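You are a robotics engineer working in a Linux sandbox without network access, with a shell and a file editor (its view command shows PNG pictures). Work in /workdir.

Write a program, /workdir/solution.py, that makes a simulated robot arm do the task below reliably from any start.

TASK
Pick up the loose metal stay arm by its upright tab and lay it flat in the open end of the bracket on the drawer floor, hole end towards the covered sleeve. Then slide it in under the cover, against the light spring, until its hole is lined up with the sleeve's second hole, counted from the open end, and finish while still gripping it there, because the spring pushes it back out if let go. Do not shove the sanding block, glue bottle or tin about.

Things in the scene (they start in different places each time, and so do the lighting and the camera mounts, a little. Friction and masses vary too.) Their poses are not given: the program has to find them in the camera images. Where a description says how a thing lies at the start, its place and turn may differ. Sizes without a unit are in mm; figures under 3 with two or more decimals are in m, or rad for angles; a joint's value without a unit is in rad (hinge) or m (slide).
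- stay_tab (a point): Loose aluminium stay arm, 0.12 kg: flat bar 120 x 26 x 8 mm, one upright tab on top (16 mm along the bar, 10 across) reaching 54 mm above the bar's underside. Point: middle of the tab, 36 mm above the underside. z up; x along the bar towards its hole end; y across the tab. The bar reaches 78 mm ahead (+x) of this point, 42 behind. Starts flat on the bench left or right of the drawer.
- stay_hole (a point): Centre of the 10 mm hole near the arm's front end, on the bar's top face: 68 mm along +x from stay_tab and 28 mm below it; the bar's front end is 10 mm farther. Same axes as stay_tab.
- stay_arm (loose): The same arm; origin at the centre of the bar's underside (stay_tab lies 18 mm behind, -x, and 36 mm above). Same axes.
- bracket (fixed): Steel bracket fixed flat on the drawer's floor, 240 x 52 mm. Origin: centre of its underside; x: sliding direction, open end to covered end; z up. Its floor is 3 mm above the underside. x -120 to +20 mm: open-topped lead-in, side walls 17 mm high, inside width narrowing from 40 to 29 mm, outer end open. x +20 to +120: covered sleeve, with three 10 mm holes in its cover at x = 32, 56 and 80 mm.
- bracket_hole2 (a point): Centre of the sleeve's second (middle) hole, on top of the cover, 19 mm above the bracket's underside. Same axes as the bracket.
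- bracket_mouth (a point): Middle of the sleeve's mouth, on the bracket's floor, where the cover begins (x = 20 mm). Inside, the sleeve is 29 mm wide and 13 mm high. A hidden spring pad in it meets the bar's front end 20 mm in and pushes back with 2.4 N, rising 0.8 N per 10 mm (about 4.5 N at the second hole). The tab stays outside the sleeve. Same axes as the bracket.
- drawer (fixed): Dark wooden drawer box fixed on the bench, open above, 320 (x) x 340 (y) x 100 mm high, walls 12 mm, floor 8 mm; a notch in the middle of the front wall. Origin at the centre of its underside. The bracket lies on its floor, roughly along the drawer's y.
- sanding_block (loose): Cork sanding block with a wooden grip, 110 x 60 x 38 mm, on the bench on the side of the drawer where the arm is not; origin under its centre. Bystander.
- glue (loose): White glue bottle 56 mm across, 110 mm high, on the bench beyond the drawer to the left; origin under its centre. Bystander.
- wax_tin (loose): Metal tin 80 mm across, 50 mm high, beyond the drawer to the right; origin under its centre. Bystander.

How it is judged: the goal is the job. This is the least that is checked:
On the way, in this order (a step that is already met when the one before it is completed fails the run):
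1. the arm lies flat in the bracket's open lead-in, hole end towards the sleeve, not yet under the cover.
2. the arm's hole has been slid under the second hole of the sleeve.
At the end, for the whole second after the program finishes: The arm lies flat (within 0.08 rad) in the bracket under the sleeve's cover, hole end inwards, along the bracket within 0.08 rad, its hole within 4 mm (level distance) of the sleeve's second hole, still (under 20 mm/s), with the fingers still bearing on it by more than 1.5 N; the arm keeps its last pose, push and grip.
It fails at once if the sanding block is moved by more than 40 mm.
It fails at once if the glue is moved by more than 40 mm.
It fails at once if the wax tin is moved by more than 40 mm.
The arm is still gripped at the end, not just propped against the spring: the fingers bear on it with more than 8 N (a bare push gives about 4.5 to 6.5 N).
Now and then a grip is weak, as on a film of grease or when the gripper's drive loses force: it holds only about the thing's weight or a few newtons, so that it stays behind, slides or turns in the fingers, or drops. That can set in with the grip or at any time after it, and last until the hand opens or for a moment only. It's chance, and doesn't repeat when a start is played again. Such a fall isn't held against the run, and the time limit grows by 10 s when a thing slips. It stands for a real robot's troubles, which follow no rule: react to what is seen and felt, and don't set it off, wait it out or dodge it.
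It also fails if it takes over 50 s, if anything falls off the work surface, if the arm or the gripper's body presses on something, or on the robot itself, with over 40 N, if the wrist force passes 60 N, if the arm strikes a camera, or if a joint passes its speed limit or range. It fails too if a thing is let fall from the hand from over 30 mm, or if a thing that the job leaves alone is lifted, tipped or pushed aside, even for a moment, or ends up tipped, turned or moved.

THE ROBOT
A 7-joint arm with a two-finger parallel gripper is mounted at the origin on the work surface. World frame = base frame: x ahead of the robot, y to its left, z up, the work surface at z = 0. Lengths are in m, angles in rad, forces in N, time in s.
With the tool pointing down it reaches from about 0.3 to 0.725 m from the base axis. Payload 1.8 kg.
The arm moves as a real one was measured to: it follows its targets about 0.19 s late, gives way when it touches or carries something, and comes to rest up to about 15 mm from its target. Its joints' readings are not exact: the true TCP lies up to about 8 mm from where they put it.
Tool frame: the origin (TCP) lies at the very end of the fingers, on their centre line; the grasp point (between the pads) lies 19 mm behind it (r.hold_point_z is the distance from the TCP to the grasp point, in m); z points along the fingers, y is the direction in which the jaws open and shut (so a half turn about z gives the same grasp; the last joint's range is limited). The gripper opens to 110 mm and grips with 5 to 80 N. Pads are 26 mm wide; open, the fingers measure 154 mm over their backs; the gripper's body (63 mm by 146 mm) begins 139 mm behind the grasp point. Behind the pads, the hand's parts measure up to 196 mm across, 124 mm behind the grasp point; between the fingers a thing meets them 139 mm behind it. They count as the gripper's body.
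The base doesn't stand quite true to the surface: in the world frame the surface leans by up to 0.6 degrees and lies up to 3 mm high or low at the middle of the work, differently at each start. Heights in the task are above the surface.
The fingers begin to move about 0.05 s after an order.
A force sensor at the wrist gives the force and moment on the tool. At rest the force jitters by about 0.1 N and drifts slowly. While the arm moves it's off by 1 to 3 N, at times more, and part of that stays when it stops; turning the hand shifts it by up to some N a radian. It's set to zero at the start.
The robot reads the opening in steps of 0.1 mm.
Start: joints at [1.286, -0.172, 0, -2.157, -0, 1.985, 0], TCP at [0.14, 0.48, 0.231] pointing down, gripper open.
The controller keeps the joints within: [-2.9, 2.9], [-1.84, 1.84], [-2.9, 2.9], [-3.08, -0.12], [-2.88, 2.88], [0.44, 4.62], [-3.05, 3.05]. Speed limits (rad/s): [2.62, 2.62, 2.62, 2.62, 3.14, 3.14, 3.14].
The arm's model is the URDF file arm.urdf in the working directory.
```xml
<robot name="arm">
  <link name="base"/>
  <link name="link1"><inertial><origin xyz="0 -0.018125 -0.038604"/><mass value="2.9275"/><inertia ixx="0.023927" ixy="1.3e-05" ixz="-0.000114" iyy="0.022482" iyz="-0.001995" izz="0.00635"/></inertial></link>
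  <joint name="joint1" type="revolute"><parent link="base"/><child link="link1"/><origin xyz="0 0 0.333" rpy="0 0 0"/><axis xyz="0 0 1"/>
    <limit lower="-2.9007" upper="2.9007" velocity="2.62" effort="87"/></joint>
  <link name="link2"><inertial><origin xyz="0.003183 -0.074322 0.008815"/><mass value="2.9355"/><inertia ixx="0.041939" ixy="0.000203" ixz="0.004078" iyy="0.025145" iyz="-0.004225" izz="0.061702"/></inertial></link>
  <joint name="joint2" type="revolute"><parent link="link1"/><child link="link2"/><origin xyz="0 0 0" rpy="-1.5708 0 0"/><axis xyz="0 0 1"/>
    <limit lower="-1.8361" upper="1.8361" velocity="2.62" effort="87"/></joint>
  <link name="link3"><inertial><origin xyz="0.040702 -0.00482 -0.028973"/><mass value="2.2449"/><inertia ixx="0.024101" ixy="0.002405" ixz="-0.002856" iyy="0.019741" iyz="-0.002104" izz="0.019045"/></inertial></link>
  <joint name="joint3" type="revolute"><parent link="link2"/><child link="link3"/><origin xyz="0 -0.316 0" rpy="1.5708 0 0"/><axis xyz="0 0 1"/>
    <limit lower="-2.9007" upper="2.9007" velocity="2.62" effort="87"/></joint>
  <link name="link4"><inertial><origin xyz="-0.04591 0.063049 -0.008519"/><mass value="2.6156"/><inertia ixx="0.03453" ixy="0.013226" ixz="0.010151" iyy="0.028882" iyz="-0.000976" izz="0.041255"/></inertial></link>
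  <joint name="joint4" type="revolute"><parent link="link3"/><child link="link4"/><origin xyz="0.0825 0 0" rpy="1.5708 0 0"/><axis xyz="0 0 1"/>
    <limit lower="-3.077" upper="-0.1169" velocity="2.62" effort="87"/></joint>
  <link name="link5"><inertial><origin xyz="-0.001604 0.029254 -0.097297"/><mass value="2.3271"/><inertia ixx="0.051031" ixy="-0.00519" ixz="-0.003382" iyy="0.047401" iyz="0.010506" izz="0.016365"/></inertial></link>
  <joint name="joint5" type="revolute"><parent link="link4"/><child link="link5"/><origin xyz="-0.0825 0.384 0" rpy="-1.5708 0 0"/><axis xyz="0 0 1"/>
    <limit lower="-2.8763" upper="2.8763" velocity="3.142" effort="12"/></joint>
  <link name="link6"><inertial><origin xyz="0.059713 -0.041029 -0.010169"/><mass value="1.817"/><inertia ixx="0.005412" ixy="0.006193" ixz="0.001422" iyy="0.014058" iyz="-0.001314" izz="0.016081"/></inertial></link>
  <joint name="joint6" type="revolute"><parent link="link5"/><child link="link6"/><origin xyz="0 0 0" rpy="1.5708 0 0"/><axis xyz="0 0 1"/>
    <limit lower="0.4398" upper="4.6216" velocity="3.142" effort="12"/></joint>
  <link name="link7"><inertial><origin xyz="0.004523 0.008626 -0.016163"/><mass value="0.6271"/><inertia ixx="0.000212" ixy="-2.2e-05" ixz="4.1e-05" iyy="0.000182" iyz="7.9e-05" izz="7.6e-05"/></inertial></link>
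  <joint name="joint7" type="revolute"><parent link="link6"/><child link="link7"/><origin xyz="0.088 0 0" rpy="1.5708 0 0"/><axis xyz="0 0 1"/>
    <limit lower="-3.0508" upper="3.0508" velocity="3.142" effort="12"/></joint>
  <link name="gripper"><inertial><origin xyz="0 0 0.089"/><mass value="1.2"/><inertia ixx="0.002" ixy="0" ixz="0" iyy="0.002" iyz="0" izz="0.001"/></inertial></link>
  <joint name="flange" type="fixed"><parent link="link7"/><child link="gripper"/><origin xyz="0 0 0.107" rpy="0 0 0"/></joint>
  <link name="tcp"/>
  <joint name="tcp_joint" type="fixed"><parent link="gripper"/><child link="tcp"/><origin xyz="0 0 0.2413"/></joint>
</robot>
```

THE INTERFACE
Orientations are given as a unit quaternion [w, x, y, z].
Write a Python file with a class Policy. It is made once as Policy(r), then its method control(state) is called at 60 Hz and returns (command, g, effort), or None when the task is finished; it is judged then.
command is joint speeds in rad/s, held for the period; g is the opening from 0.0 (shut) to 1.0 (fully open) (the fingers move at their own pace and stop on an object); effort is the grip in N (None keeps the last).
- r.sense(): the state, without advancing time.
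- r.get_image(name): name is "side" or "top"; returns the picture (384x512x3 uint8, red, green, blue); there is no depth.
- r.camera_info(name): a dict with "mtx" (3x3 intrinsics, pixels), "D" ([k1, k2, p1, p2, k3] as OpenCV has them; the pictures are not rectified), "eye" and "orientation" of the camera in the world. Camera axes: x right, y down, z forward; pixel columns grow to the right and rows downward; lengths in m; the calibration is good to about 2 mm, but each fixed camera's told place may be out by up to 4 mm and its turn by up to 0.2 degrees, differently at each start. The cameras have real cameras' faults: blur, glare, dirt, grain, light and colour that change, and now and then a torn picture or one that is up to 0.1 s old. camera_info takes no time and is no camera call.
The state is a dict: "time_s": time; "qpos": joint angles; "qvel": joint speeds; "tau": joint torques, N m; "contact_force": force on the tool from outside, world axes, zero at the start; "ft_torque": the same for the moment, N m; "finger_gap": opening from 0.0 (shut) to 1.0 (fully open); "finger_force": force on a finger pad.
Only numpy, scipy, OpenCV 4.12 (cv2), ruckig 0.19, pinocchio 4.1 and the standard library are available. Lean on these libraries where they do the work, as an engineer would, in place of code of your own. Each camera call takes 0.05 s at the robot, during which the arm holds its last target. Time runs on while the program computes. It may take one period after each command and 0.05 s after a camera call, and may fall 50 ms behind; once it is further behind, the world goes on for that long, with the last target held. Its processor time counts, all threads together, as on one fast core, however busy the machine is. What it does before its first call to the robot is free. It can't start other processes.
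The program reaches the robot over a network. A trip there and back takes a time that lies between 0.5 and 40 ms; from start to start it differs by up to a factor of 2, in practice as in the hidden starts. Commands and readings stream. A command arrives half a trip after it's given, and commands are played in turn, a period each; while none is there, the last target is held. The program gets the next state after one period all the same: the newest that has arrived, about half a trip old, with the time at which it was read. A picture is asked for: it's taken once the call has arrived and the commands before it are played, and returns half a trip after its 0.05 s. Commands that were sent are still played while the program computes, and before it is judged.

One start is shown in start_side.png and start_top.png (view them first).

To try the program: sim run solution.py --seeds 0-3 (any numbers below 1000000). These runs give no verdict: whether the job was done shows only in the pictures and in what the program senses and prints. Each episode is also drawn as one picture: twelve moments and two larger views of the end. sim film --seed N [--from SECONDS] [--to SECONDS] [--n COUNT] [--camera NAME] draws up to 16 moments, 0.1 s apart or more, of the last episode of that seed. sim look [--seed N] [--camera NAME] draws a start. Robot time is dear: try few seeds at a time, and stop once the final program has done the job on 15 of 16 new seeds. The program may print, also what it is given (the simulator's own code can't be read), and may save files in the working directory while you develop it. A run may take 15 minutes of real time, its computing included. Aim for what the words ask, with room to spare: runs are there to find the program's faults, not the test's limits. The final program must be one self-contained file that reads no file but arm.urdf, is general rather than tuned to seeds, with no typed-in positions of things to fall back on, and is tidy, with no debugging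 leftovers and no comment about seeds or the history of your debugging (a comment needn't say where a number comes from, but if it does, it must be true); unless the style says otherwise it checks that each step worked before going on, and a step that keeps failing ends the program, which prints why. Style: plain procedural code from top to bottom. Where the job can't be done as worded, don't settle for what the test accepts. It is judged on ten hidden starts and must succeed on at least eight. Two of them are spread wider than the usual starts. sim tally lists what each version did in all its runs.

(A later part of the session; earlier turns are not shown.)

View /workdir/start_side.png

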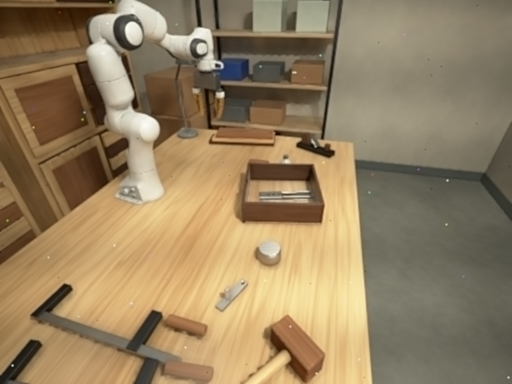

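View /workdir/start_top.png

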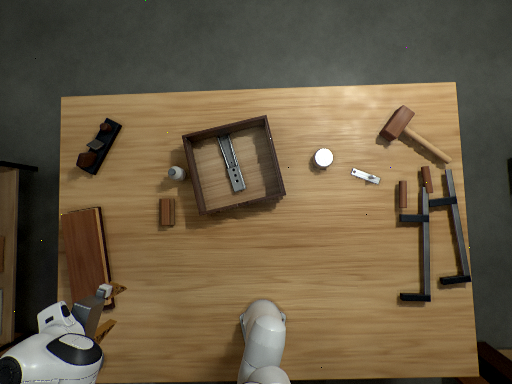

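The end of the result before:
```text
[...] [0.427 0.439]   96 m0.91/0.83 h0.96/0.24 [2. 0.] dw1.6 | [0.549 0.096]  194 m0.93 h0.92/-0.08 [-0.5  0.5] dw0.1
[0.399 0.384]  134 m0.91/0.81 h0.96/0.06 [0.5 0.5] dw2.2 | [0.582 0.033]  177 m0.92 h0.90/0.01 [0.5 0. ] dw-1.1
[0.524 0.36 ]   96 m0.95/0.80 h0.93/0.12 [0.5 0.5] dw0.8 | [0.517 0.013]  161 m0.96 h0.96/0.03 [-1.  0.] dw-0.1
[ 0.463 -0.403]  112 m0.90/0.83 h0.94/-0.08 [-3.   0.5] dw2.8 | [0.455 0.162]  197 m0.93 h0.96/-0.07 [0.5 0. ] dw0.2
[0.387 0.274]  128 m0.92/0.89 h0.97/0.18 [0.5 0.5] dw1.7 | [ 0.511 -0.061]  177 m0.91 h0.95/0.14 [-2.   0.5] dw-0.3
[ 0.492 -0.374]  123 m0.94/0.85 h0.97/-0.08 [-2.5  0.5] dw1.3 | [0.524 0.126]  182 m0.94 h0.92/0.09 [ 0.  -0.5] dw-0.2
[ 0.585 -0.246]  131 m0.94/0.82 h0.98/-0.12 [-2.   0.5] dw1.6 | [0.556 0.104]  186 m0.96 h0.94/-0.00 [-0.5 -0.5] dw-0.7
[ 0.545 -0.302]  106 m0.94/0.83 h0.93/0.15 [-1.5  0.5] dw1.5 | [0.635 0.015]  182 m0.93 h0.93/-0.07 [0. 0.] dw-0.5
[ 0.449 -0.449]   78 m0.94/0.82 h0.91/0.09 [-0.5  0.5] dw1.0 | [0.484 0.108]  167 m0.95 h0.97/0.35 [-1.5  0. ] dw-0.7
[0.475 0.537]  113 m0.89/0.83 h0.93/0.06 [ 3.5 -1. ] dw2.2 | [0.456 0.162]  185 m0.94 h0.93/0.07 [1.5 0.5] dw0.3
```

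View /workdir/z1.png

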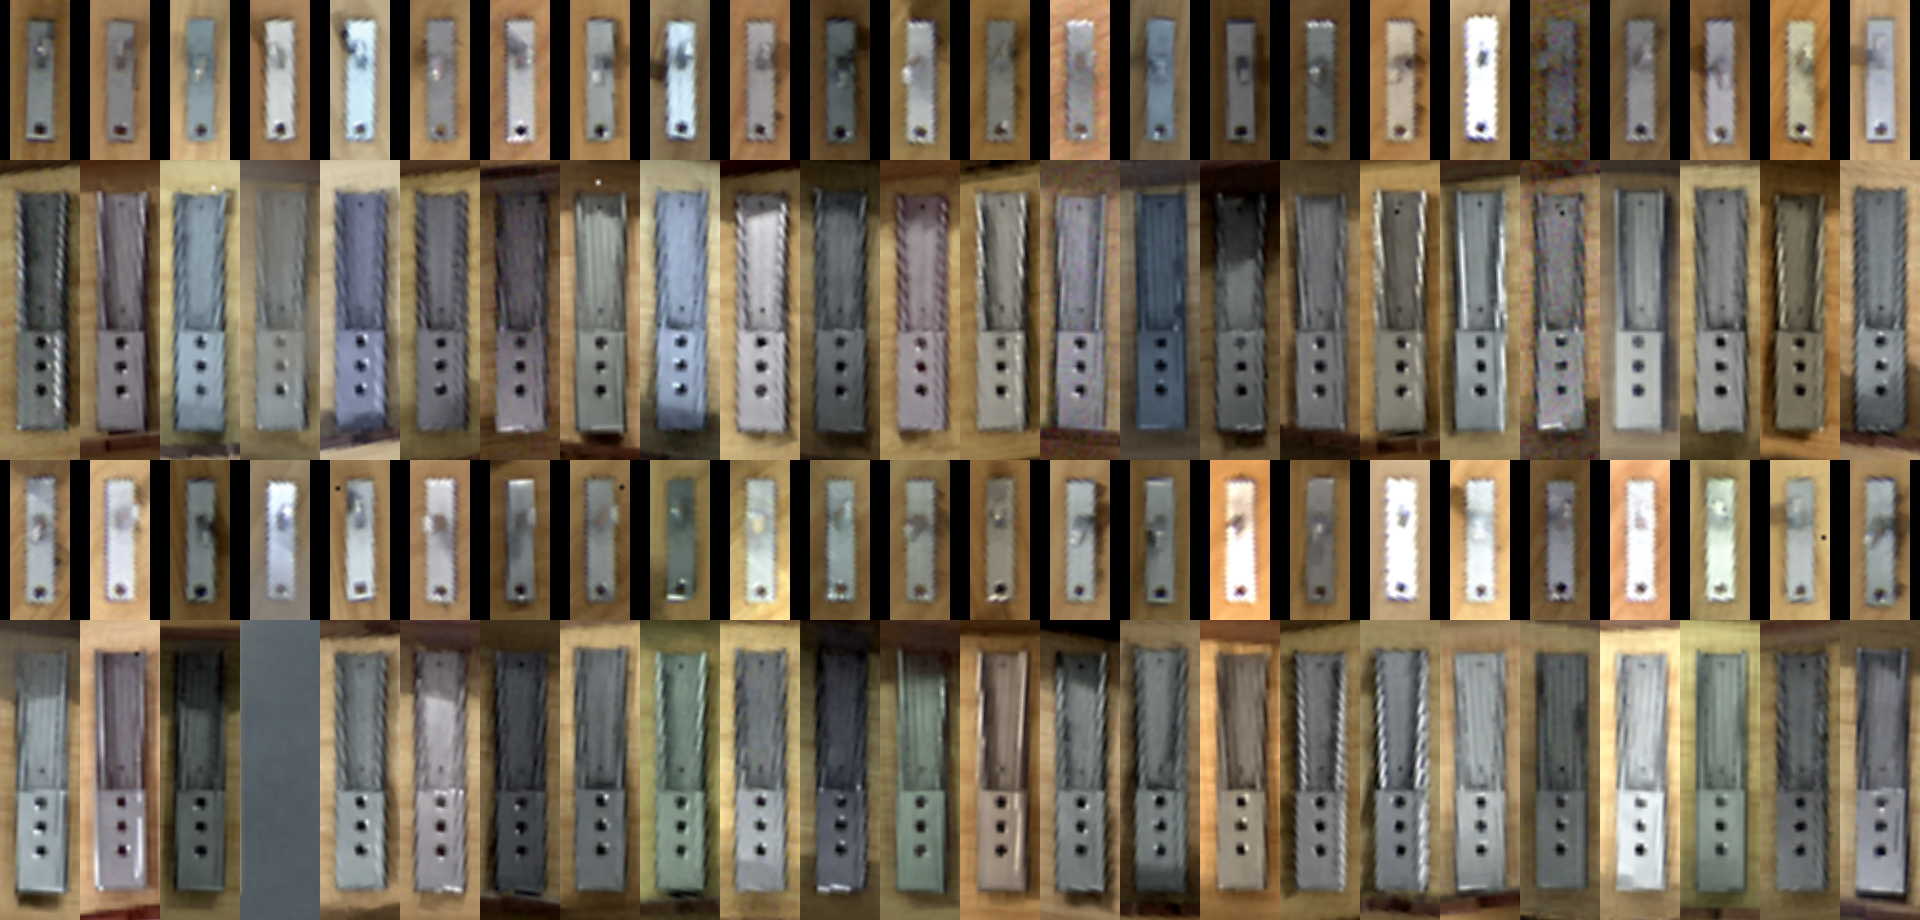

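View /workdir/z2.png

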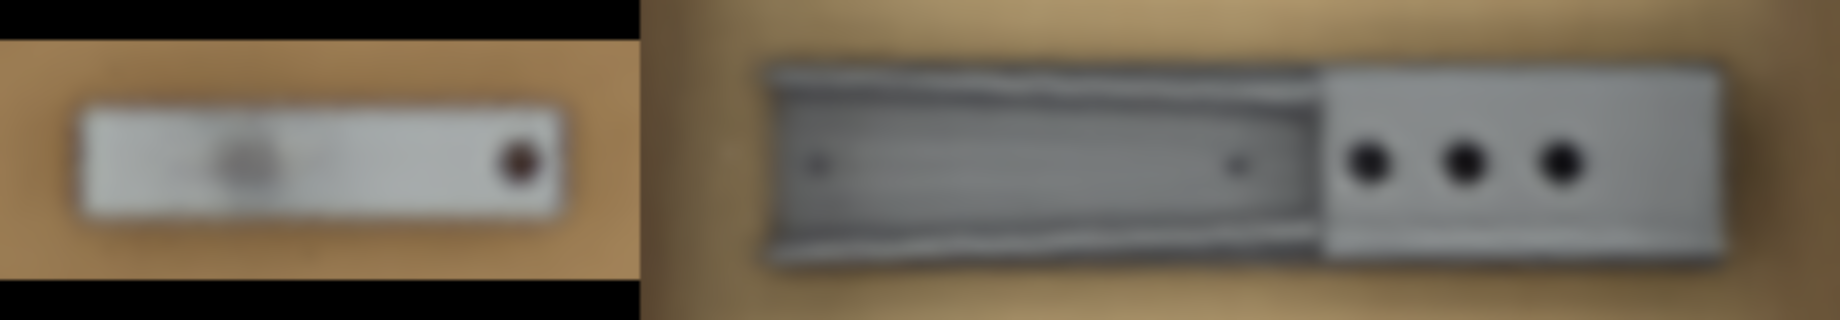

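```bash
cd /workdir; cat > solution.py <<'E'
"""Lay the stay arm in the bracket's lead-in and slide it in to the sleeve's second hole.

The hand grips the tab leaning towards the bar's nose (its hole end). Over the bracket that
leaves the bar's tail in view of the top camera, so the bar itself is measured against the
bracket, and the errors of the joints and of the camera's mount drop out. Height and pitch
are found by touch.

A pose of the stay is that of the middle of its tail's bottom edge, x towards the nose.
A "spot" is such a pose in the bracket: [along, across, height over its floor, nose-up pitch].
"""
from collections import deque
from types import SimpleNamespace

import cv2
import numpy as np
import pinocchio as pin
from scipy.optimize import least_squares
from scipy.spatial.transform import Rotation

DT = 1 / 60
UP = np.array([0.0, 0.0, 1.0])

# The things.
BAR_LENGTH, BAR_WIDTH, BAR_THICK = 0.120, 0.026, 0.008
TAIL_TO_TAB, TAIL_TO_HOLE = 0.042, 0.110
BRACKET_LENGTH, BRACKET_WIDTH, BRACKET_FLOOR, COVER_TOP = 0.240, 0.052, 0.003, 0.019
SLEEVE_HOLES = (0.032, 0.056, 0.080)
DRAWER_FLOOR = 0.008

# The job.
TAIL_HOVER, TAIL_LAID = -0.095, -0.114
TAIL_GOAL = SLEEVE_HOLES[1] - TAIL_TO_HOLE
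HOVER_HEIGHT, CARRY_HEIGHT = 0.032, 0.150
ENTRY_PITCH = 0.12
GRIP_FORCE, LOOSE_FORCE, TOUCH_FORCE, JAM_FORCE = 70.0, 5.0, 3.0, 14.0
FULL_OPENING, OPENING = 0.110, 0.046
ATTEMPTS = 5

# The arm. Its spring, damping and friction figures were fitted to its logged motion.
MODEL = pin.buildModelFromUrdf("arm.urdf")
DATA = MODEL.createData()
TCP, FLANGE = MODEL.getFrameId("tcp"), MODEL.getFrameId("gripper")
Q_LOW, Q_HIGH = MODEL.lowerPositionLimit + 0.08, MODEL.upperPositionLimit - 0.08
JOINT_SPRING, FLANGE_SPRING = np.diag([40, 30, 50, 25, 35, 25, 10]), np.diag([400] * 3 + [15] * 3)
JOINT_DAMPER, FLANGE_DAMPER = np.diag([6, 7.4, 6, 5.5, 3.8, 1.8, 1.25]), np.diag([37] * 3 + [2] * 3)
JOINT_FRICTION = np.array([0.75, 1.15, 0.55, 0.87, 0.85, 0.78, 0.35])
LAG_STEPS = 5
TOP_SPEED = 1.8


class Setback(Exception):
    """A step did not work, and the job can be taken up again."""


class GiveUp(Exception):
    """The job cannot go on."""


# ---------------------------------------------------------------- geometry

def turn(axis, angle):
    return pin.rpy.rpyToMatrix(*(angle * (axis == name) for name in "xyz"))


def shift(x, y, z):
    return pin.SE3(np.eye(3), np.array([x, y, z], float))


def level_pose(x, y, z, yaw):
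    return pin.SE3(turn("z", yaw), np.array([x, y, z], float))


def hand_pose(q):
    pin.framesForwardKinematics(MODEL, DATA, q)
    return DATA.oMf[TCP].copy()


def solve_joints(goal, q, rounds=2, straighten=0.0):
    """Joints near q that put the hand at goal; `straighten` untwists the elbow and the wrist."""
    for _ in range(rounds):
        now = hand_pose(q)
        error = np.r_[goal.translation - now.translation, pin.log3(goal.rotation @ now.rotation.T)]
        J = pin.computeFrameJacobian(MODEL, DATA, q, TCP, pin.LOCAL_WORLD_ALIGNED)
        inverse = J.T @ np.linalg.inv(J @ J.T + 1e-5 * np.eye(6))
        wish = -straighten * q * [0, 0, 1, 0, 1, 0, 0]
        step = inverse @ (error - J @ wish) + wish
        q = np.clip(q + step / max(1, abs(step).max() / 0.2), Q_LOW, Q_HIGH)
    return q


def posture(goal, rise):
    """Joints for the hand `rise` above goal, from where it can come straight down; None if there are none."""
    bearing = np.arctan2(goal.translation[1], goal.translation[0])
    twist = bearing - np.arctan2(goal.rotation[1, 0], goal.rotation[0, 0])
    q = np.array([bearing, 0.3, 0, -2.1, 0, 2.4, (twist + np.pi) % (2 * np.pi) - np.pi])
    q = solve_joints(goal, q, 40, 0.3)
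    for height in np.linspace(0, rise, 6):
        above = shift(0, 0, height) * goal
        q = solve_joints(above, q, 5)
        if np.linalg.norm(pin.log6(hand_pose(q).actInv(above)).vector) > 0.002 or q[3] > -0.7:
            return None
    return q


def grip_on_tab(lean):
    """The hand's pose in the stay's frame, with the wrist leaning towards the nose."""
    rotation = turn("z", np.pi) @ turn("y", -lean) @ turn("x", np.pi)
    return pin.SE3(rotation, np.array([TAIL_TO_TAB, 0, 0.040]) + 0.011 * rotation[:, 2])


def spot_pose(job, spot):
    return job.bracket * pin.SE3(turn("y", -spot[3]), spot[:3] + BRACKET_FLOOR * UP)


def spot_of(job, q):
    """Where the joints q put the held stay."""
    pose = job.bracket.actInv(hand_pose(q) * job.grip.inverse())
    return np.r_[pose.translation - BRACKET_FLOOR * UP, np.arcsin(pose.rotation[2, 0])]


# ---------------------------------------------------------------- seeing

def take_picture(job, frames=3):
    """A median over frames, which rejects grain and a torn picture."""
    return np.median([job.robot.get_image("top") for _ in range(frames)], axis=0).astype(np.float32)


def sample(image, camera, pose, xs, ys, z):
    """The picture resampled on the grid xs by ys, at height z in the frame `pose`."""
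    X, Y = np.meshgrid(xs, ys, indexing="ij")
    points = np.dstack([X, Y, np.full_like(X, z)]) @ pose.rotation.T + pose.translation
    rays = (points - camera["eye"]) @ Rotation.from_quat(camera["orientation"], scalar_first=True).as_matrix()
    pixels = cv2.projectPoints(rays.reshape(-1, 1, 3), np.zeros(3), np.zeros(3), camera["mtx"], camera["D"])[0]
    return cv2.remap(image, pixels.reshape(*X.shape, 2).astype(np.float32), None, cv2.INTER_LINEAR,
                     borderMode=cv2.BORDER_REPLICATE)


def greyness(image):
    """High on bare metal and low on wood, in light or in shadow."""
    log = np.log(image + 10)
    return log[..., 2] - 0.5 * (log[..., 0] + log[..., 1])


def blurred(depth):
    """How much of a pixel an edge covers, from the pixel's depth inside it."""
    return 0.5 + 0.5 * np.tanh(depth / 0.0025)


def search_outlines(grey, camera, length, width, z, count=8):
    """Rough level poses of the best grey rectangles within reach, each with its correlation."""
    cell = 0.005
    xs, ys = np.arange(0.15, 0.86, cell), np.arange(-0.70, 0.70, cell)
    flat = sample(cv2.GaussianBlur(grey, (0, 0), 0.7), camera, pin.SE3.Identity(), xs, ys, z)
    half = int((length / 2 + 0.02) / cell)
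    u, v = np.mgrid[-half:half + 1, -half:half + 1] * cell
    best, best_yaw = np.full(flat.shape, -1.0), np.zeros(flat.shape)
    for yaw in np.linspace(0, np.pi, 36, endpoint=False):
        along, across = u * np.cos(yaw) + v * np.sin(yaw), v * np.cos(yaw) - u * np.sin(yaw)
        outside = np.maximum(abs(along) - length / 2, abs(across) - width / 2)
        window = (outside < 0.016).astype(np.float32)
        shape = np.clip(0.5 - outside / cell, 0, 1).astype(np.float32)
        shape = (shape - shape.sum() / window.sum()) * window
        spread = cv2.filter2D(flat * flat, -1, window) - cv2.filter2D(flat, -1, window) ** 2 / window.sum()
        score = cv2.filter2D(flat, -1, shape) / np.sqrt((spread + 4e-4 * window.sum()) * (shape ** 2).sum())
        best_yaw[score > best] = yaw
        best = np.maximum(best, score)
    found = []
    for _ in range(count):
        i, j = np.unravel_index(best.argmax(), best.shape)
        found.append((level_pose(xs[i], ys[j], z, best_yaw[i, j]), best[i, j]))
        best[np.hypot(xs[:, None] - xs[i], ys - ys[j]) < 0.04] = -1
    return found


def fit_outline(grey, camera, pose, length, width):
    """The rectangle's pose, refined to a fraction of a pixel."""
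    xs = np.arange(-length / 2 - 0.012, length / 2 + 0.013, 0.002)
    ys = np.arange(-width / 2 - 0.012, width / 2 + 0.013, 0.002)
    seen = sample(grey, camera, pose, xs, ys, 0).ravel()
    X, Y = (grid.ravel() for grid in np.meshgrid(xs, ys, indexing="ij"))

    def misfit(p):
        along, across = X - p[0] + p[2] * Y, Y - p[1] - p[2] * X
        shape = blurred(length / 2 - abs(along)) * blurred(width / 2 + p[3] - abs(across))
        basis = np.column_stack([shape, shape * X, np.ones_like(X), X, X * X])
        return basis @ np.linalg.lstsq(basis, seen, rcond=None)[0] - seen

    p = least_squares(misfit, np.zeros(4), x_scale=[1, 1, 10, 1], max_nfev=8).x
    return pose * level_pose(p[0], p[1], 0, p[2])


def match_holes(light, camera, pose, holes, z, reach):
    """How well dark 10 mm holes match the picture, and at what shift along the thing."""
    step = 0.0005
    xs, ys = np.arange(min(holes) - 0.009, max(holes) + 0.009, step), np.arange(-0.009, 0.0091, step)
    model = -sum(blurred(0.005 - np.hypot(xs[:, None] - hole, ys)) for hole in holes)
    nx, ny = round(reach / step), 6
    seen = sample(light, camera, pose, xs[0] + step * np.arange(-nx, len(xs) + nx),
                  ys[0] + step * np.arange(-ny, len(ys) + ny), z)
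    score = cv2.matchTemplate(seen, model.astype(np.float32), cv2.TM_CCOEFF_NORMED).max(axis=1)
    return score.max(), (score.argmax() - nx) * step


def find_plate(image, camera, length, width, base, holes, top, reach):
    """Pose of the underside's centre of a metal plate whose holes lie towards +x; None if not seen."""
    grey, light = greyness(image), image.mean(axis=2)
    outline_height = 0.005
    best, best_score = None, 0.0
    for rough, outline_score in search_outlines(grey, camera, length, width, base + outline_height):
        if outline_score < best_score:
            break
        centre = fit_outline(grey, camera, rough, length, width)
        for yaw in (0, np.pi):
            pose = centre * level_pose(0, 0, -outline_height, yaw)
            hole_score, along = match_holes(light, camera, pose, holes, top, reach)
            if outline_score * hole_score > best_score:
                best, best_score = pose * shift(along, 0, 0), outline_score * hole_score
    return best if best_score > 0.45 else None


def find_bracket(image, camera):
    return find_plate(image, camera, BRACKET_LENGTH, BRACKET_WIDTH, DRAWER_FLOOR, SLEEVE_HOLES, COVER_TOP, 0.010)


def find_stay(image, camera):
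    centre = find_plate(image, camera, BAR_LENGTH, BAR_WIDTH, 0.0, [TAIL_TO_HOLE - BAR_LENGTH / 2], BAR_THICK, 0.003)
    return None if centre is None else centre * shift(-BAR_LENGTH / 2, 0, 0)


def find_tail(image, camera, pose, back, ahead, aside):
    """Offset (along, across) of the bar's tail from `pose`; None if not seen.

    In blue light the aluminium is brighter than both the steel and the wood, so the tail is
    where an end edge and two side edges all step up inwards.
    """
    step, margin = 0.0005, 0.030
    xs, ys = np.arange(-back - margin, ahead + margin, step), np.arange(-aside - margin, aside + margin, step)
    flat = cv2.GaussianBlur(sample(np.log(image[..., 2] + 10), camera, pose, xs, ys, BAR_THICK), (0, 0), 3)
    rise_x, rise_y = np.gradient(flat, step * 200)
    edge, half, inset = round(margin / step), round(BAR_WIDTH / 2 / step), 22
    end = cv2.blur(rise_x, (41, 1))
    sides = np.roll(cv2.blur(rise_y, (1, 37)), -inset, axis=0)
    edges = np.clip([end, np.roll(sides, half, axis=1), -np.roll(sides, -half, axis=1)], 0, None)
    score = np.cbrt(edges.prod(axis=0))[edge:-edge, edge:-edge] * 20
    i, j = np.unravel_index(score.argmax(), score.shape)
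    inside = 0 < i < score.shape[0] - 1 and 0 < j < score.shape[1] - 1
    return np.array([xs[edge + i], ys[edge + j]]) if inside and score[i, j] > 0.05 else None


# ---------------------------------------------------------------- moving

def servo(job):
    """Joint speeds that make the soft, sticky arm follow the reference job.q.

    The target is set off from the reference by as much as the arm's springs need to overcome
    damping, inertia, friction and whatever steady load is left.
    """
    speed = (job.q - job.trail[-1]) / DT
    acceleration = (speed - (job.trail[-1] - job.trail[-2]) / DT) / DT
    job.trail.append(job.q)
    error = job.trail[0] - job.state["qpos"]
    J = pin.computeFrameJacobian(MODEL, DATA, job.q, FLANGE, pin.LOCAL_WORLD_ALIGNED)
    spring, damper = JOINT_SPRING + J.T @ FLANGE_SPRING @ J, JOINT_DAMPER + J.T @ FLANGE_DAMPER @ J
    if abs(speed).max() < 0.25:
        job.load += 3.0 * DT * spring @ np.clip(error, -0.004, 0.004)
    torque = damper @ speed + pin.crba(MODEL, DATA, job.q) @ np.clip(acceleration, -2, 2) + job.load
    torque += 0.9 * JOINT_FRICTION * np.tanh((0.4 * speed + error) / 0.0007)
    if not job.resting:
        job.aim = np.clip(job.q + 0.5 * error + np.linalg.solve(spring, torque), Q_LOW - 0.05, Q_HIGH + 0.05)
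    limit = np.minimum(TOP_SPEED, abs(speed) + 0.8)
    command = np.clip((job.aim - job.target) / DT, -limit, limit)
    job.target = job.target + command * DT
    return command


def ease(duration):
    u = np.linspace(0, 1, max(2, round(duration / DT)) + 1)[1:]
    return u * u * (3 - 2 * u)


def wait(duration):
    for _ in range(round(duration / DT)):
        yield


def settle(job, longest=1.0):
    """Wait until the hand is at its reference and still."""
    yield from wait(0.2)
    for _ in range(round(longest / DT)):
        miss = np.linalg.norm(hand_pose(job.state["qpos"]).translation - hand_pose(job.q).translation)
        if miss < 0.0006 and abs(job.state["qvel"]).max() < 0.01:
            return
        yield


def force(job):
    """The smoothed outside force since the last tare, in the bracket's axes."""
    return (np.mean(job.forces, axis=0) - job.zero) @ job.bracket.rotation


def tare(job):
    job.zero = np.mean(job.forces, axis=0)


def holding(job):
    return 0.004 < job.state["finger_gap"] * FULL_OPENING < 0.014


def swing(job, q, speed):
    """Move in joint space, well above everything."""
    start = job.q
    for u in ease(0.3 + 1.5 * abs(q - start).max() / speed):
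        job.q = start + (q - start) * u
        yield


def move(job, goal, duration, guard=np.inf):
    """Move the hand in a straight line. Stops and returns False on meeting a force over `guard`."""
    start = hand_pose(job.q)
    spin = pin.log3(goal.rotation @ start.rotation.T)
    tare(job)
    for u in ease(duration):
        position = start.translation + (goal.translation - start.translation) * u
        job.q = solve_joints(pin.SE3(pin.exp3(spin * u) @ start.rotation, position), job.q)
        yield
        if np.linalg.norm(force(job)) > guard:
            yield from move(job, hand_pose(job.state["qpos"]), 0.2)
            return False
    return True


def move_stay(job, spot, duration, guard=np.inf):
    return (yield from move(job, spot_pose(job, np.array(spot)) * job.grip, duration, guard))


def creep(job, velocity, give):
    """One period of slow motion of the spot, giving way to sideways and upward force where `give` is 1."""
    pushed = force(job)
    pushed = np.r_[pushed - np.clip(pushed, -1.2, 1.2), 0]
    job.spot = job.spot + (np.array(velocity) + np.clip(0.003 * pushed * give, -0.012, 0.012)) * DT
    job.q = solve_joints(spot_pose(job, job.spot) * job.grip, job.q)
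    yield


def rise(job, height):
    """Go straight up until the grip is where it would hold a stay at `height`."""
    hand = hand_pose(job.q)
    way = height + job.grip.translation[2] - hand.translation[2]
    if way > 0.002:
        yield from move(job, shift(0, 0, way) * hand, 0.4 + 5 * way)


def set_fingers(job, opening):
    job.opening, job.effort = opening, GRIP_FORCE
    yield from wait(0.5)


# ---------------------------------------------------------------- the steps of the job

def survey(job):
    """Find the stay, and the first time the bracket too, with the arm out of the picture."""
    for frames in (3, 5, 7):
        image = take_picture(job, frames)
        if job.bracket is None:
            job.bracket = find_bracket(image, job.camera)
        stay = find_stay(image, job.camera)
        if job.bracket is not None and stay is not None:
            return stay
        yield from wait(0.3)
    raise GiveUp("cannot see the " + ("bracket" if job.bracket is None else "stay arm lying flat"))


def choose_grip(job, stay):
    """Set the lean that shows the tail to the camera, or the nearest in reach; return the joints above the stay."""
    sight = job.bracket.actInv(job.camera["eye"]) - [TAIL_HOVER, 0, 0]
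    wanted = np.arctan2(sight[0], sight[2]) + 0.30
    for lean in np.arange(wanted, 0.1, -0.04):
        job.grip = grip_on_tab(lean)
        q = posture(stay * job.grip, CARRY_HEIGHT - 0.03)
        if q is not None:
            return q
    raise GiveUp("the stay arm is out of reach")


def close_on_tab(job):
    yield from settle(job)
    yield from set_fingers(job, 0.0)
    if not holding(job):
        raise Setback("the fingers did not close on the tab")


def pick_up(job, stay):
    job.opening = OPENING
    yield from swing(job, choose_grip(job, stay), 1.3)
    if not (yield from move(job, stay * job.grip, 1.3, guard=12)):
        raise Setback("the fingers met something on the way down")
    yield from close_on_tab(job)
    yield from rise(job, CARRY_HEIGHT)
    if not holding(job):
        raise Setback("the stay arm stayed behind")


def measure_tail(job, back, ahead, aside):
    """How far the tail is seen from where the hand is thought to hold it; None if not seen."""
    yield from settle(job)
    image = take_picture(job, 5)
    yield
    return find_tail(image, job.camera, hand_pose(job.state["qpos"]) * job.grip.inverse(), back, ahead, aside)


def correct_grip(job, offset):
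    job.grip = offset.inverse() * job.grip


def bring_over_lead_in(job):
    """Carry the stay to just above the lead-in, and see where it really is."""
    hover = [TAIL_HOVER, 0, HOVER_HEIGHT, 0]
    pose = spot_pose(job, np.array(hover))
    q = posture(pose * job.grip, CARRY_HEIGHT - pose.translation[2])
    if q is None:
        raise GiveUp("the bracket is out of reach")
    yield from swing(job, q, 1.1)
    if not holding(job):
        raise Setback("the stay arm was dropped")
    if not (yield from move_stay(job, hover, 1.2, guard=7)):
        raise Setback("the stay arm hangs askew")
    for _ in range(3):
        offset = yield from measure_tail(job, 0.018, 0.018, 0.016)
        if not holding(job):
            raise Setback("the stay arm was dropped")
        if offset is not None:
            correct_grip(job, shift(*offset, 0))
            return
    raise Setback("the stay arm is not where the hand should hold it")


def feel(job, velocity, duration):
    """Creep until the floor bears on the stay; return the spot felt."""
    yield from wait(0.15)
    tare(job)
    for step in range(round(duration / DT)):
        yield from creep(job, np.array(velocity) * min(1, (step + 1) / 10), [0, 1, 0, 0])
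        _, aside, up = force(job)
        if up - abs(aside) > TOUCH_FORCE or up > 3 * TOUCH_FORCE:
            return spot_of(job, job.state["qpos"])
    raise Setback("the lead-in's floor was not felt")


def lay_flat(job):
    """Lower the tail into the wide end, so that the walls guide the rest, then lower the nose."""
    job.spot = np.array([TAIL_LAID, 0, 0.018, ENTRY_PITCH])
    yield from move_stay(job, job.spot, 0.8, guard=7)
    tail = yield from feel(job, [0, 0, -0.016, 0], 2.2)
    job.spot[2] = tail[2] + 0.002
    yield from move_stay(job, job.spot, 0.3)
    nose = yield from feel(job, [0, 0, 0, -0.11], 2.2)
    pitch = nose[3] + (nose[2] - tail[2]) / BAR_LENGTH
    correct_grip(job, pin.SE3(turn("y", pitch), -tail[2] * UP))
    job.spot[2:] = 0
    if abs(pitch) > 0.05 or abs(tail[2]) > 0.013:
        correct_grip(job, pin.SE3(turn("y", pitch), -tail[2] * UP).inverse())
        raise Setback("the stay arm has turned or slid in the fingers")
    yield from move_stay(job, job.spot, 0.4)
    yield from wait(0.2)
    job.spot[2] = 0.0008


def slide_to(job, along):
    start = job.spot[0]
    for u in ease(0.4 + abs(along - start) / 0.022):
        yield from creep(job, [(start + (along - start) * u - job.spot[0]) / DT, 0, 0, 0], [0, 1, 1, 0])
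        if not holding(job):
            raise Setback("the tab slid out of the fingers")
        if force(job)[0] * np.sign(start - along) > JAM_FORCE:
            raise Setback("the stay arm jammed")


def slide_home(job):
    """Slide in, and go on until the camera sees the tail where it is when the holes line up."""
    for _ in range(4):
        yield from slide_to(job, TAIL_GOAL)
        offset = yield from measure_tail(job, 0.030, 0.008, 0.004)
        if offset is None:
            continue
        if abs(offset[0]) > 0.005 or job.state["finger_force"] < GRIP_FORCE / 2:
            raise Setback("the grip gave way to the spring")
        miss = spot_of(job, job.state["qpos"])[0] + offset[0] - TAIL_GOAL
        if abs(miss) < 0.0012:
            return miss
        correct_grip(job, shift(offset[0], 0, 0))
        job.spot[0] += offset[0]
    raise Setback("the holes were not seen to line up")


def let_down(job, spot):
    """Lower the stay in a loose grip, in which it turns flat as it lands, and let go."""
    if holding(job):
        yield from move_stay(job, spot, 0.5 + 25 * abs(spot[2] - spot_of(job, job.q)[2]), guard=4)
        job.effort = LOOSE_FORCE
        yield from wait(0.2)
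        yield from move_stay(job, spot, 0.3 + 25 * abs(spot[2] - spot_of(job, job.q)[2]), guard=9)
    yield from set_fingers(job, OPENING)


def grip_again(job):
    """Let go of the stay in the lead-in, clear of the spring, and take a fresh grip on its tab."""
    spot = np.array([TAIL_LAID, job.spot[1], 0, 0])
    if job.spot[0] > TAIL_LAID + 0.002:
        if not holding(job):
            yield from set_fingers(job, OPENING)
        yield from move_stay(job, spot, 1.2, guard=JAM_FORCE)
    yield from let_down(job, spot)
    yield from move_stay(job, spot, 0.4, guard=JAM_FORCE)
    offset = yield from measure_tail(job, 0.025, 0.045, 0.007)
    if offset is None:
        job.in_lead_in = False
        raise Setback("the stay arm is not seen in the lead-in")
    yield from move_stay(job, spot + [offset[0], 0, 0, 0], 0.7, guard=JAM_FORCE)
    yield from close_on_tab(job)
    yield from move_stay(job, spot + [0, 0, 0.001, 0], 0.3 + 20 * abs(offset[0]), guard=JAM_FORCE)


def start_over(job):
    """Put down what is held, beside the bracket, and take the arm out of the picture."""
    spot = spot_of(job, job.q)
    if holding(job) and abs(spot[1]) < 0.03:
        beside = np.array([TAIL_HOVER, 0.065, 0.06, 0])
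        yield from move_stay(job, [spot[0], spot[1], 0.06, 0], 0.6)
        yield from move_stay(job, beside, 0.7)
        yield from let_down(job, beside * [1, 1, 0, 0] - [0, 0, BRACKET_FLOOR, 0])
    yield from set_fingers(job, OPENING)
    yield from rise(job, CARRY_HEIGHT)
    yield from swing(job, job.home * [np.sign(job.q[0] + 0.3), 1, 1, 1, 1, 1, 1], 1.3)
    yield from wait(0.2)


def do_job(job):
    for attempt in range(ATTEMPTS):
        try:
            if job.in_lead_in:
                yield from grip_again(job)
            else:
                if attempt > 0:
                    yield from start_over(job)
                stay = yield from survey(job)
                yield from pick_up(job, stay)
                yield from bring_over_lead_in(job)
                job.in_lead_in = True
            yield from lay_flat(job)
            miss = yield from slide_home(job)
            print(f"Done: the hole is seen {1000 * miss:+.1f} mm from the sleeve's second hole.")
            return
        except Setback as setback:
            print(f"At {job.state['time_s']:.1f} s: {setback}.")
        except GiveUp as reason:
            print(f"Stopping: {reason}.")
            return
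    print(f"Stopping: {ATTEMPTS} attempts have failed.")


class Policy:
    def __init__(self, r):
        state = r.sense()
        q = np.array(state["qpos"])
        self.job = SimpleNamespace(
            robot=r, camera=r.camera_info("top"), state=state, home=q,
            q=q, aim=q, target=q, trail=deque([q] * (LAG_STEPS + 1), LAG_STEPS + 1), load=np.zeros(7), resting=False,
            forces=deque([state["contact_force"]], 4), zero=np.zeros(3),
            opening=FULL_OPENING, effort=GRIP_FORCE,
            bracket=None, grip=None, spot=None, in_lead_in=False)
        self.steps = do_job(self.job)

    def control(self, state):
        job = self.job
        job.state = state
        job.forces.append(state["contact_force"])
        if next(self.steps, "finished") == "finished":
            return None
        return servo(job), job.opening / FULL_OPENING, job.effort
E
cat > devtail.py <<'E'

# ---- development logging
import pickle,time
_L=[];_I=[];_T=[]
_tp=take_picture
def take_picture(job,frames=3):
    im=_tp(job,frames);_I.append(dict(t=job.state['time_s'],top=im,q=job.state['qpos']));return im
_ft=find_tail
def find_tail(image,camera,pose,*a):
    o=_ft(image,camera,pose,*a);_I[-1].update(pose=pose.homogeneous,args=a,off=o);print('  tail',round(_I[-1]['t'],1),None if o is None else np.round(o*1e3,1));return o
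_cg=correct_grip
def correct_grip(job,o):
    if o.translation[2]!=0:print('  floor z %.1f pitch %.3f y %.1f'%(-1e3*o.translation[2],o.rotation[0,2],job.spot[1]*1e3))
    _cg(job,o)
_P=Policy
class Policy(_P):
    def control(s,st):
        out=_P.control(s,st);j=s.job;g=s.steps;n=[]
        while g is not None and hasattr(g,'gi_code'):n.append(g.gi_code.co_name);g=g.gi_yieldfrom
        _L.append(dict(st,ref=j.q,cmd=j.target,tag='/'.join(x[:5] for x in n[1:3]),F=force(j) if j.bracket is not None else np.zeros(3),spot=spot_of(j,st['qpos']) if j.grip is not None else np.zeros(4),rspot=spot_of(j,j.q) if j.grip is not None else np.zeros(4)))
        if out is None or (st['time_s']>48 and len(_L)%120==0):
            key='%d_%d'%(j.camera['eye'][0]*1e5,abs(j.camera['eye'][1])*1e5)
            if out is None:print('  log',key)
            pickle.dump(dict(L=_L,I=_I,cam=j.camera,br=None if j.bracket is None else j.bracket.homogeneous),open('d/r_%s.pkl'%key,'wb'))
        return out
E
cat > t3.py <<'E'
from solution import *
import solution as S,pickle,glob,time
np.set_printoptions(precision=2,suppress=True,linewidth=200)
A=[]
for f in sorted(glob.glob('d/g_*.pkl')):
    D=pickle.load(open(f,'rb')); A.append((np.median(D['top'][:3],0).astype('f4'),D['top_info']))
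cam=dict(A[1][1]);cam['eye']=np.array([.44,-.016,1.207]);q0=D['st']['qpos']
A+=[(cv2.imread(f)[...,::-1].astype('f4'),cam) for f in sorted(glob.glob('pics/look_*.png'))]
def job(a):
    im,cam=a;cv2.setNumThreads(1);t=time.process_time()
    b=find_bracket(im,cam);s=find_stay(im,cam);t=time.process_time()-t
    if b is None or s is None:return 'FAIL',b is None,s is None
    j=SimpleNamespace(bracket=b,camera=cam);q1=choose_grip(j,s);lean=np.arccos(-j.grip.rotation[2,2])
    pose=spot_pose(j,np.array([TAIL_HOVER,0,HOVER_HEIGHT,0]));q2=posture(pose*j.grip,CARRY_HEIGHT-pose.translation[2])
    if q2 is None:return 'NOPOST',b.translation
    q1b=solve_joints(shift(0,0,.03)*hand_pose(q1),q1,5)
    z1=min(hand_pose(q0+(q1-q0)*u).translation[2] for u in np.linspace(0,1,20))
    z2=min((hand_pose(q1b+(q2-q1b)*u)*j.grip.inverse()*np.array([x,0,0]))[2] for u in np.linspace(0,1,20) for x in(0,.12))
    q3=solve_joints(spot_pose(j,np.array([TAIL_LAID,0,0,.12]))*j.grip,q2,20);q4=solve_joints(spot_pose(j,np.array([TAIL_GOAL,0,0,0]))*j.grip,q3,20)
    return '%.2fs b%s s%s lean %.2f z %.3f %.3f'%(t,b.translation[:2],s.translation[:2],lean,z1,z2),q1,q2,q4-q3
from multiprocessing import Pool
for r in Pool(4).map(job,A):print(*r)
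E
export OMP_NUM_THREADS=1 OPENBLAS_NUM_THREADS=1; python3 t3.py
```

```text
0.88s b[0.57 0.08] s[ 0.38 -0.47] lean 0.46 z 0.150 0.149 [-0.53 -0.1  -0.22 -2.43 -0.66  2.57  1.28] [ 0.37 -0.05 -0.21 -2.33 -0.46  2.65  0.84] [ 0.32 -0.12 -0.32 -0.24 -0.55  0.18  0.56]
0.76s b[0.51 0.08] s[ 0.52 -0.44] lean 0.43 z 0.150 0.143 [-0.16  0.16 -0.39 -2.11 -0.46  2.48  1.23] [ 0.21 -0.21 -0.04 -2.52 -0.25  2.72  0.44] [ 0.14 -0.13 -0.22 -0.24 -0.71  0.22  0.64]
0.78s b[ 0.62 -0.08] s[0.59 0.28] lean 0.52 z 0.150 0.097 [ 0.84  0.77 -0.22 -1.1  -0.28  1.56  2.19] [-0.61  0.08  0.48 -2.23  0.32  2.78 -0.58] [-0.34 -0.09  0.3  -0.33  0.18  0.3  -0.24]
0.86s b[0.49 0.05] s[ 0.53 -0.38] lean 0.40 z 0.150 0.141 [-0.15  0.27 -0.26 -1.89 -0.4   2.17  1.66] [ 0.06 -0.29  0.04 -2.58 -0.19  2.68  0.4 ] [-0.03 -0.14 -0.04 -0.25 -0.63  0.21  0.56]
0.75s b[0.54 0.  ] s[ 0.32 -0.33] lean 0.46 z 0.150 0.132 [-0.45 -0.26  0.01 -2.53 -0.58  2.21  1.88] [ 0.13 -0.16 -0.12 -2.48 -0.32  2.74  0.51] [ 0.3  -0.12 -0.38 -0.23 -0.75  0.22  0.68]
0.77s b[0.69 0.02] s[0.47 0.31] lean 0.56 z 0.151 0.114 [ 1.16  0.26 -0.25 -1.91 -0.49  1.92  2.14] [ 0.49  0.24 -0.47 -2.07 -0.23  2.8   0.54] [ 0.29 -0.1  -0.25 -0.34 -0.12  0.31  0.2 ]
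0.86s b[0.55 0.08] s[ 0.45 -0.35] lean 0.43 z 0.150 0.150 [-0.38 -0.29 -0.29 -2.67 -0.38  2.8   0.44] [ 0.29 -0.11 -0.14 -2.4  -0.28  2.69  0.49] [ 0.26 -0.13 -0.29 -0.29 -0.52  0.25  0.49]
0.75s b[ 0.62 -0.05] s[0.5  0.29] lean 0.54 z 0.151 0.095 [ 0.9   0.62 -0.17 -1.32 -0.26  1.52  2.44] [-0.26  0.03  0.18 -2.32  0.09  2.89 -0.14] [-0.06 -0.12  0.04 -0.33  0.01  0.33 -0.03]
0.78s b[0.55 0.09] s[ 0.41 -0.37] lean 0.48 z 0.150 0.141 [-0.52 -0.27 -0.06 -2.62 -0.7   2.62  1.29] [ 0.09 -0.13  0.07 -2.47  0.06  2.82 -0.08] [-0.12 -0.13  0.12 -0.32  0.06  0.32 -0.06]
0.86s b[ 0.51 -0.12] s[0.37 0.26] lean 0.44 z 0.150 0.114 [ 1.02 -0.15 -0.04 -2.4  -0.5   2.07  2.11] [-0.28 -0.21  0.05 -2.53  0.18  2.76 -0.28] [-0.21 -0.12  0.32 -0.25  0.72  0.26 -0.62]
0.77s b[ 0.49 -0.03] s[ 0.48 -0.47] lean 0.42 z 0.150 0.148 [-0.26  0.05 -0.45 -2.29 -0.33  2.71  0.67] [-0.04 -0.29 -0.01 -2.6   0.02  2.73 -0.05] [ 0.11 -0.14 -0.06 -0.31  0.25  0.29 -0.2 ]
0.80s b[ 0.51 -0.11] s[0.59 0.45] lean 0.45 z 0.150 0.134 [ 1.15  0.39 -0.35 -1.78 -0.37  2.33  1.33] [-0.27 -0.2   0.05 -2.53  0.15  2.76 -0.24] [-0.24 -0.12  0.35 -0.26  0.68  0.27 -0.58]
0.81s b[0.52 0.15] s[ 0.48 -0.4 ] lean 0.45 z 0.150 0.150 [ 0.03 -0.12 -0.66 -2.45 -0.61  2.7   0.92] [ 0.4  -0.16 -0.11 -2.46 -0.32  2.72  0.53] [ 0.26 -0.13 -0.32 -0.24 -0.7   0.22  0.64]
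0.85s b[0.48 0.02] s[0.5  0.38] lean 0.37 z 0.150 0.150 [ 0.81  0.92 -0.08 -0.75 -0.1   1.33  2.69] [ 0.01 -0.29  0.02 -2.57 -0.09  2.65  0.2 ] [-0.04 -0.16 -0.   -0.31 -0.34  0.27  0.3 ]
0.87s b[0.49 0.04] s[ 0.4  -0.36] lean 0.43 z 0.150 0.148 [-0.6  -0.38 -0.09 -2.75 -0.46  2.74  0.75] [ 0.1  -0.29 -0.03 -2.6   0.1   2.74 -0.2 ] [ 0.06 -0.13  0.06 -0.25  0.73  0.25 -0.61]
0.84s b[ 0.55 -0.01] s[ 0.47 -0.51] lean 0.47 z 0.150 0.127 [-0.22  0.2  -0.45 -2.08 -0.48  2.49  1.28] [-0.2  -0.12  0.16 -2.41  0.46  2.7  -0.76] [-0.31 -0.12  0.34 -0.22  0.69  0.17 -0.67]
0.88s b[0.59 0.13] s[0.36 0.33] lean 0.51 z 0.150 0.110 [ 1.24  0.06 -0.14 -2.15 -0.49  1.93  2.25] [ 0.52  0.01 -0.31 -2.32 -0.2   2.84  0.3 ] [ 0.2  -0.12 -0.17 -0.33 -0.08  0.32  0.11]
0.88s b[ 0.49 -0.11] s[ 0.38 -0.45] lean 0.42 z 0.150 0.150 [-1.52 -0.26  0.65 -2.58  0.55  2.75 -0.58] [-0.22 -0.26 -0.   -2.56  0.21  2.71 -0.39] [-0.05 -0.13  0.13 -0.24  0.71  0.22 -0.63]
0.82s b[ 0.47 -0.07] s[0.4  0.36] lean 0.41 z 0.150 0.131 [ 0.96  0.48 -0.09 -1.49 -0.15  1.61  2.67] [-0.1  -0.32 -0.06 -2.61  0.15  2.68 -0.34] [ 0.09 -0.14 -0.   -0.25  0.62  0.22 -0.55]
0.86s b[0.6  0.06] s[ 0.45 -0.32] lean 0.49 z 0.150 0.150 [-0.43 -0.3  -0.07 -2.67 -0.69  2.7   1.16] [ 0.47  0.   -0.37 -2.29 -0.42  2.72  0.7 ] [ 0.43 -0.09 -0.43 -0.29 -0.38  0.26  0.41]
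0.87s b[0.46 0.11] s[ 0.44 -0.36] lean 0.38 z 0.150 0.150 [-0.51 -0.25 -0.12 -2.6  -0.37  2.69  0.65] [ 0.17 -0.33  0.08 -2.6  -0.23  2.61  0.55] [-0.04 -0.15  0.02 -0.25 -0.54  0.18  0.52]
0.84s b[ 0.5  -0.02] s[ 0.4  -0.45] lean 0.42 z 0.150 0.140 [-0.4  -0.   -0.23 -2.27 -0.57  2.39  1.5 ] [-0.06 -0.28  0.02 -2.59 -0.16  2.72  0.31] [-0.01 -0.13 -0.09 -0.24 -0.73  0.23  0.63]
0.88s b[ 0.55 -0.  ] s[0.58 0.27] lean 0.47 z 0.150 0.122 [ 0.98  0.15 -0.33 -2.1  -0.56  2.31  1.61] [-0.21 -0.13  0.21 -2.45  0.32  2.77 -0.47] [-0.48 -0.1   0.55 -0.27  0.58  0.27 -0.55]
0.85s b[0.49 0.01] s[ 0.58 -0.25] lean 0.43 z 0.150 0.150 [-1.01 -0.08  0.54 -2.42  0.5   2.7  -0.83] [ 0.05 -0.29 -0.03 -2.6   0.14  2.72 -0.27] [ 0.05 -0.13  0.07 -0.24  0.73  0.23 -0.63]
0.80s b[ 0.49 -0.03] s[ 0.44 -0.43] lean 0.42 z 0.150 0.150 [-1.21 -0.15  0.43 -2.52  0.31  2.79 -0.38] [-0.05 -0.28 -0.03 -2.59  0.14  2.72 -0.27] [ 0.03 -0.13  0.08 -0.25  0.7   0.24 -0.6 ]
0.87s b[ 0.52 -0.  ] s[ 0.57 -0.42] lean 0.45 z 0.150 0.132 [-0.11  0.3  -0.37 -1.92 -0.41  2.38  1.33] [-0.06 -0.22  0.05 -2.53  0.27  2.74 -0.44] [-0.17 -0.12  0.27 -0.22  0.8   0.21 -0.71]
0.77s b[0.58 0.02] s[0.55 0.25] lean 0.49 z 0.150 0.118 [ 0.98  0.09 -0.28 -2.16 -0.61  2.27  1.74] [-0.29 -0.07  0.33 -2.4   0.28  2.81 -0.39] [-0.34 -0.11  0.33 -0.32  0.19  0.31 -0.2 ]
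0.82s b[0.63 0.1 ] s[ 0.62 -0.35] lean 0.55 z 0.148 0.148 [ 0.29  0.11 -0.79 -2.34 -0.18  2.96  0.39] [ 0.13  0.08  0.03 -2.26  0.01  2.89 -0.02] [-0.01 -0.12  0.01 -0.34  0.    0.33 -0.01]
0.79s b[0.66 0.07] s[0.53 0.32] lean 0.56 z 0.151 0.110 [ 1.14  0.33 -0.31 -1.85 -0.51  2.01  1.97] [ 0.34  0.16 -0.24 -2.17 -0.1   2.88  0.21] [ 0.13 -0.12 -0.1  -0.35 -0.04  0.34  0.06]
0.79s b[0.63 0.11] s[ 0.4 -0.3] lean 0.54 z 0.151 0.112 [-0.14 -0.07 -0.12 -2.34 -0.64  2.1   2.06] [ 0.39  0.08 -0.22 -2.26 -0.11  2.87  0.19] [ 0.11 -0.12 -0.09 -0.34 -0.03  0.33  0.05]
0.83s b[ 0.56 -0.02] s[0.39 0.32] lean 0.47 z 0.150 0.108 [ 0.94  0.46 -0.1  -1.54 -0.18  1.58  2.69] [-0.25 -0.12  0.22 -2.43  0.35  2.76 -0.53] [-0.47 -0.1   0.53 -0.27  0.6   0.26 -0.57]
0.79s b[0.6  0.01] s[0.35 0.3 ] lean 0.51 z 0.150 0.095 [ 1.18  0.08 -0.12 -2.11 -0.43  1.86  2.36] [-0.46 -0.    0.49 -2.33  0.33  2.81 -0.5 ] [-0.32 -0.1   0.29 -0.32  0.14  0.31 -0.19]
0.77s b[0.55 0.1 ] s[0.43 0.38] lean 0.49 z 0.150 0.110 [ 1.07  0.59 -0.16 -1.36 -0.24  1.57  2.44] [ 0.   -0.12  0.18 -2.47  0.17  2.83 -0.21] [-0.26 -0.12  0.26 -0.32  0.12  0.32 -0.12]
0.85s b[0.58 0.03] s[0.44 0.34] lean 0.49 z 0.150 0.118 [ 1.19  0.15 -0.21 -2.05 -0.51  2.03  2.04] [ 0.28 -0.06 -0.23 -2.39 -0.18  2.82  0.25] [ 0.22 -0.12 -0.21 -0.33 -0.12  0.32  0.13]
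0.78s b[0.52 0.01] s[0.53 0.3 ] lean 0.43 z 0.150 0.143 [ 0.88  0.54 -0.17 -1.43 -0.26  1.7   2.26] [ 0.07 -0.21 -0.04 -2.5  -0.36  2.68  0.65] [ 0.13 -0.13 -0.17 -0.22 -0.69  0.16  0.65]
0.75s b[0.45 0.16] s[ 0.49 -0.46] lean 0.43 z 0.150 0.145 [-0.14  0.04 -0.53 -2.29 -0.43  2.67  0.87] [ 0.32 -0.33  0.03 -2.65 -0.03  2.75  0.07] [-0.34 -0.14  0.26 -0.3  -0.36  0.29  0.3 ]
0.77s b[ 0.51 -0.06] s[0.42 0.23] lean 0.44 z 0.150 0.117 [ 0.91 -0.1  -0.08 -2.34 -0.52  2.09  2.04] [-0.14 -0.23  0.02 -2.55  0.09  2.76 -0.15] [-0.14 -0.13  0.25 -0.28  0.61  0.28 -0.51]
0.77s b[0.52 0.13] s[ 0.53 -0.43] lean 0.45 z 0.150 0.147 [ 0.    0.04 -0.63 -2.32 -0.37  2.76  0.68] [ 0.35 -0.16 -0.12 -2.48 -0.28  2.74  0.44] [ 0.3  -0.12 -0.39 -0.25 -0.71  0.24  0.64]
0.77s b[0.56 0.1 ] s[ 0.63 -0.29] lean 0.48 z 0.150 0.141 [ 0.46  0.11 -0.82 -2.28 -0.4   2.75  0.85] [ 0.34 -0.1  -0.16 -2.44 -0.15  2.82  0.2 ] [ 0.22 -0.12 -0.23 -0.32 -0.12  0.32  0.13]
0.78s b[0.63 0.02] s[ 0.56 -0.36] lean 0.54 z 0.151 0.132 [ 0.17  0.1  -0.57 -2.22 -0.68  2.54  1.44] [ 0.01  0.08  0.02 -2.26  0.01  2.88 -0.02] [-0.01 -0.13  0.01 -0.34  0.    0.33 -0.  ]
0.76s b[0.49 0.11] s[ 0.44 -0.51] lean 0.39 z 0.150 0.147 [-0.39  0.19 -0.3  -2.03 -0.42  2.35  1.37] [ 0.22 -0.25  0.02 -2.52 -0.33  2.6   0.73] [ 0.06 -0.14 -0.06 -0.23 -0.55  0.15  0.55]
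0.77s b[0.59 0.12] s[0.59 0.4 ] lean 0.47 z 0.150 0.150 [ 1.04  0.67 -0.26 -1.29 -0.31  1.82  1.88] [ 0.53  0.03 -0.32 -2.24 -0.44  2.66  0.82] [ 0.37 -0.1  -0.35 -0.28 -0.42  0.22  0.46]
0.78s b[0.45 0.16] s[0.5  0.49] lean 0.41 z 0.150 0.150 [ 1.07  0.9  -0.18 -0.83 -0.21  1.51  2.13] [ 0.3  -0.31  0.05 -2.6  -0.19  2.68  0.41] [-0.05 -0.14 -0.02 -0.25 -0.64  0.21  0.57]
0.79s b[0.45 0.09] s[ 0.51 -0.33] lean 0.38 z 0.150 0.150 [-0.26 -0.12 -0.21 -2.44 -0.46  2.6   0.95] [ 0.11 -0.36  0.09 -2.63 -0.18  2.62  0.47] [-0.09 -0.15  0.05 -0.26 -0.51  0.2   0.48]
0.79s b[0.54 0.  ] s[ 0.45 -0.29] lean 0.46 z 0.150 0.150 [-0.76 -0.39  0.18 -2.78  0.5   2.81 -0.64] [-0.06 -0.18  0.07 -2.51  0.11  2.79 -0.16] [-0.35 -0.12  0.41 -0.31  0.36  0.3  -0.31]
0.77s b[0.63 0.05] s[0.41 0.28] lean 0.53 z 0.151 0.100 [ 1.05  0.27 -0.16 -1.86 -0.36  1.75  2.41] [ 0.27  0.07 -0.19 -2.26 -0.1   2.87  0.17] [ 0.1  -0.12 -0.08 -0.34 -0.03  0.33  0.05]
0.78s b[ 0.68 -0.11] s[0.33 0.3 ] lean 0.58 z 0.151 0.082 [ 1.11  0.31 -0.11 -1.8  -0.27  1.6   2.65] [-0.14  0.2  -0.02 -2.12 -0.01  2.9   0.02] [ 0.01 -0.13 -0.01 -0.36 -0.    0.34  0.  ]
0.77s b[0.61 0.07] s[0.37 0.28] lean 0.52 z 0.150 0.112 [ 1.13 -0.04 -0.1  -2.28 -0.53  1.98  2.21] [ 0.48  0.04 -0.37 -2.29 -0.23  2.83  0.37] [ 0.24 -0.11 -0.21 -0.33 -0.1   0.32  0.14]
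```

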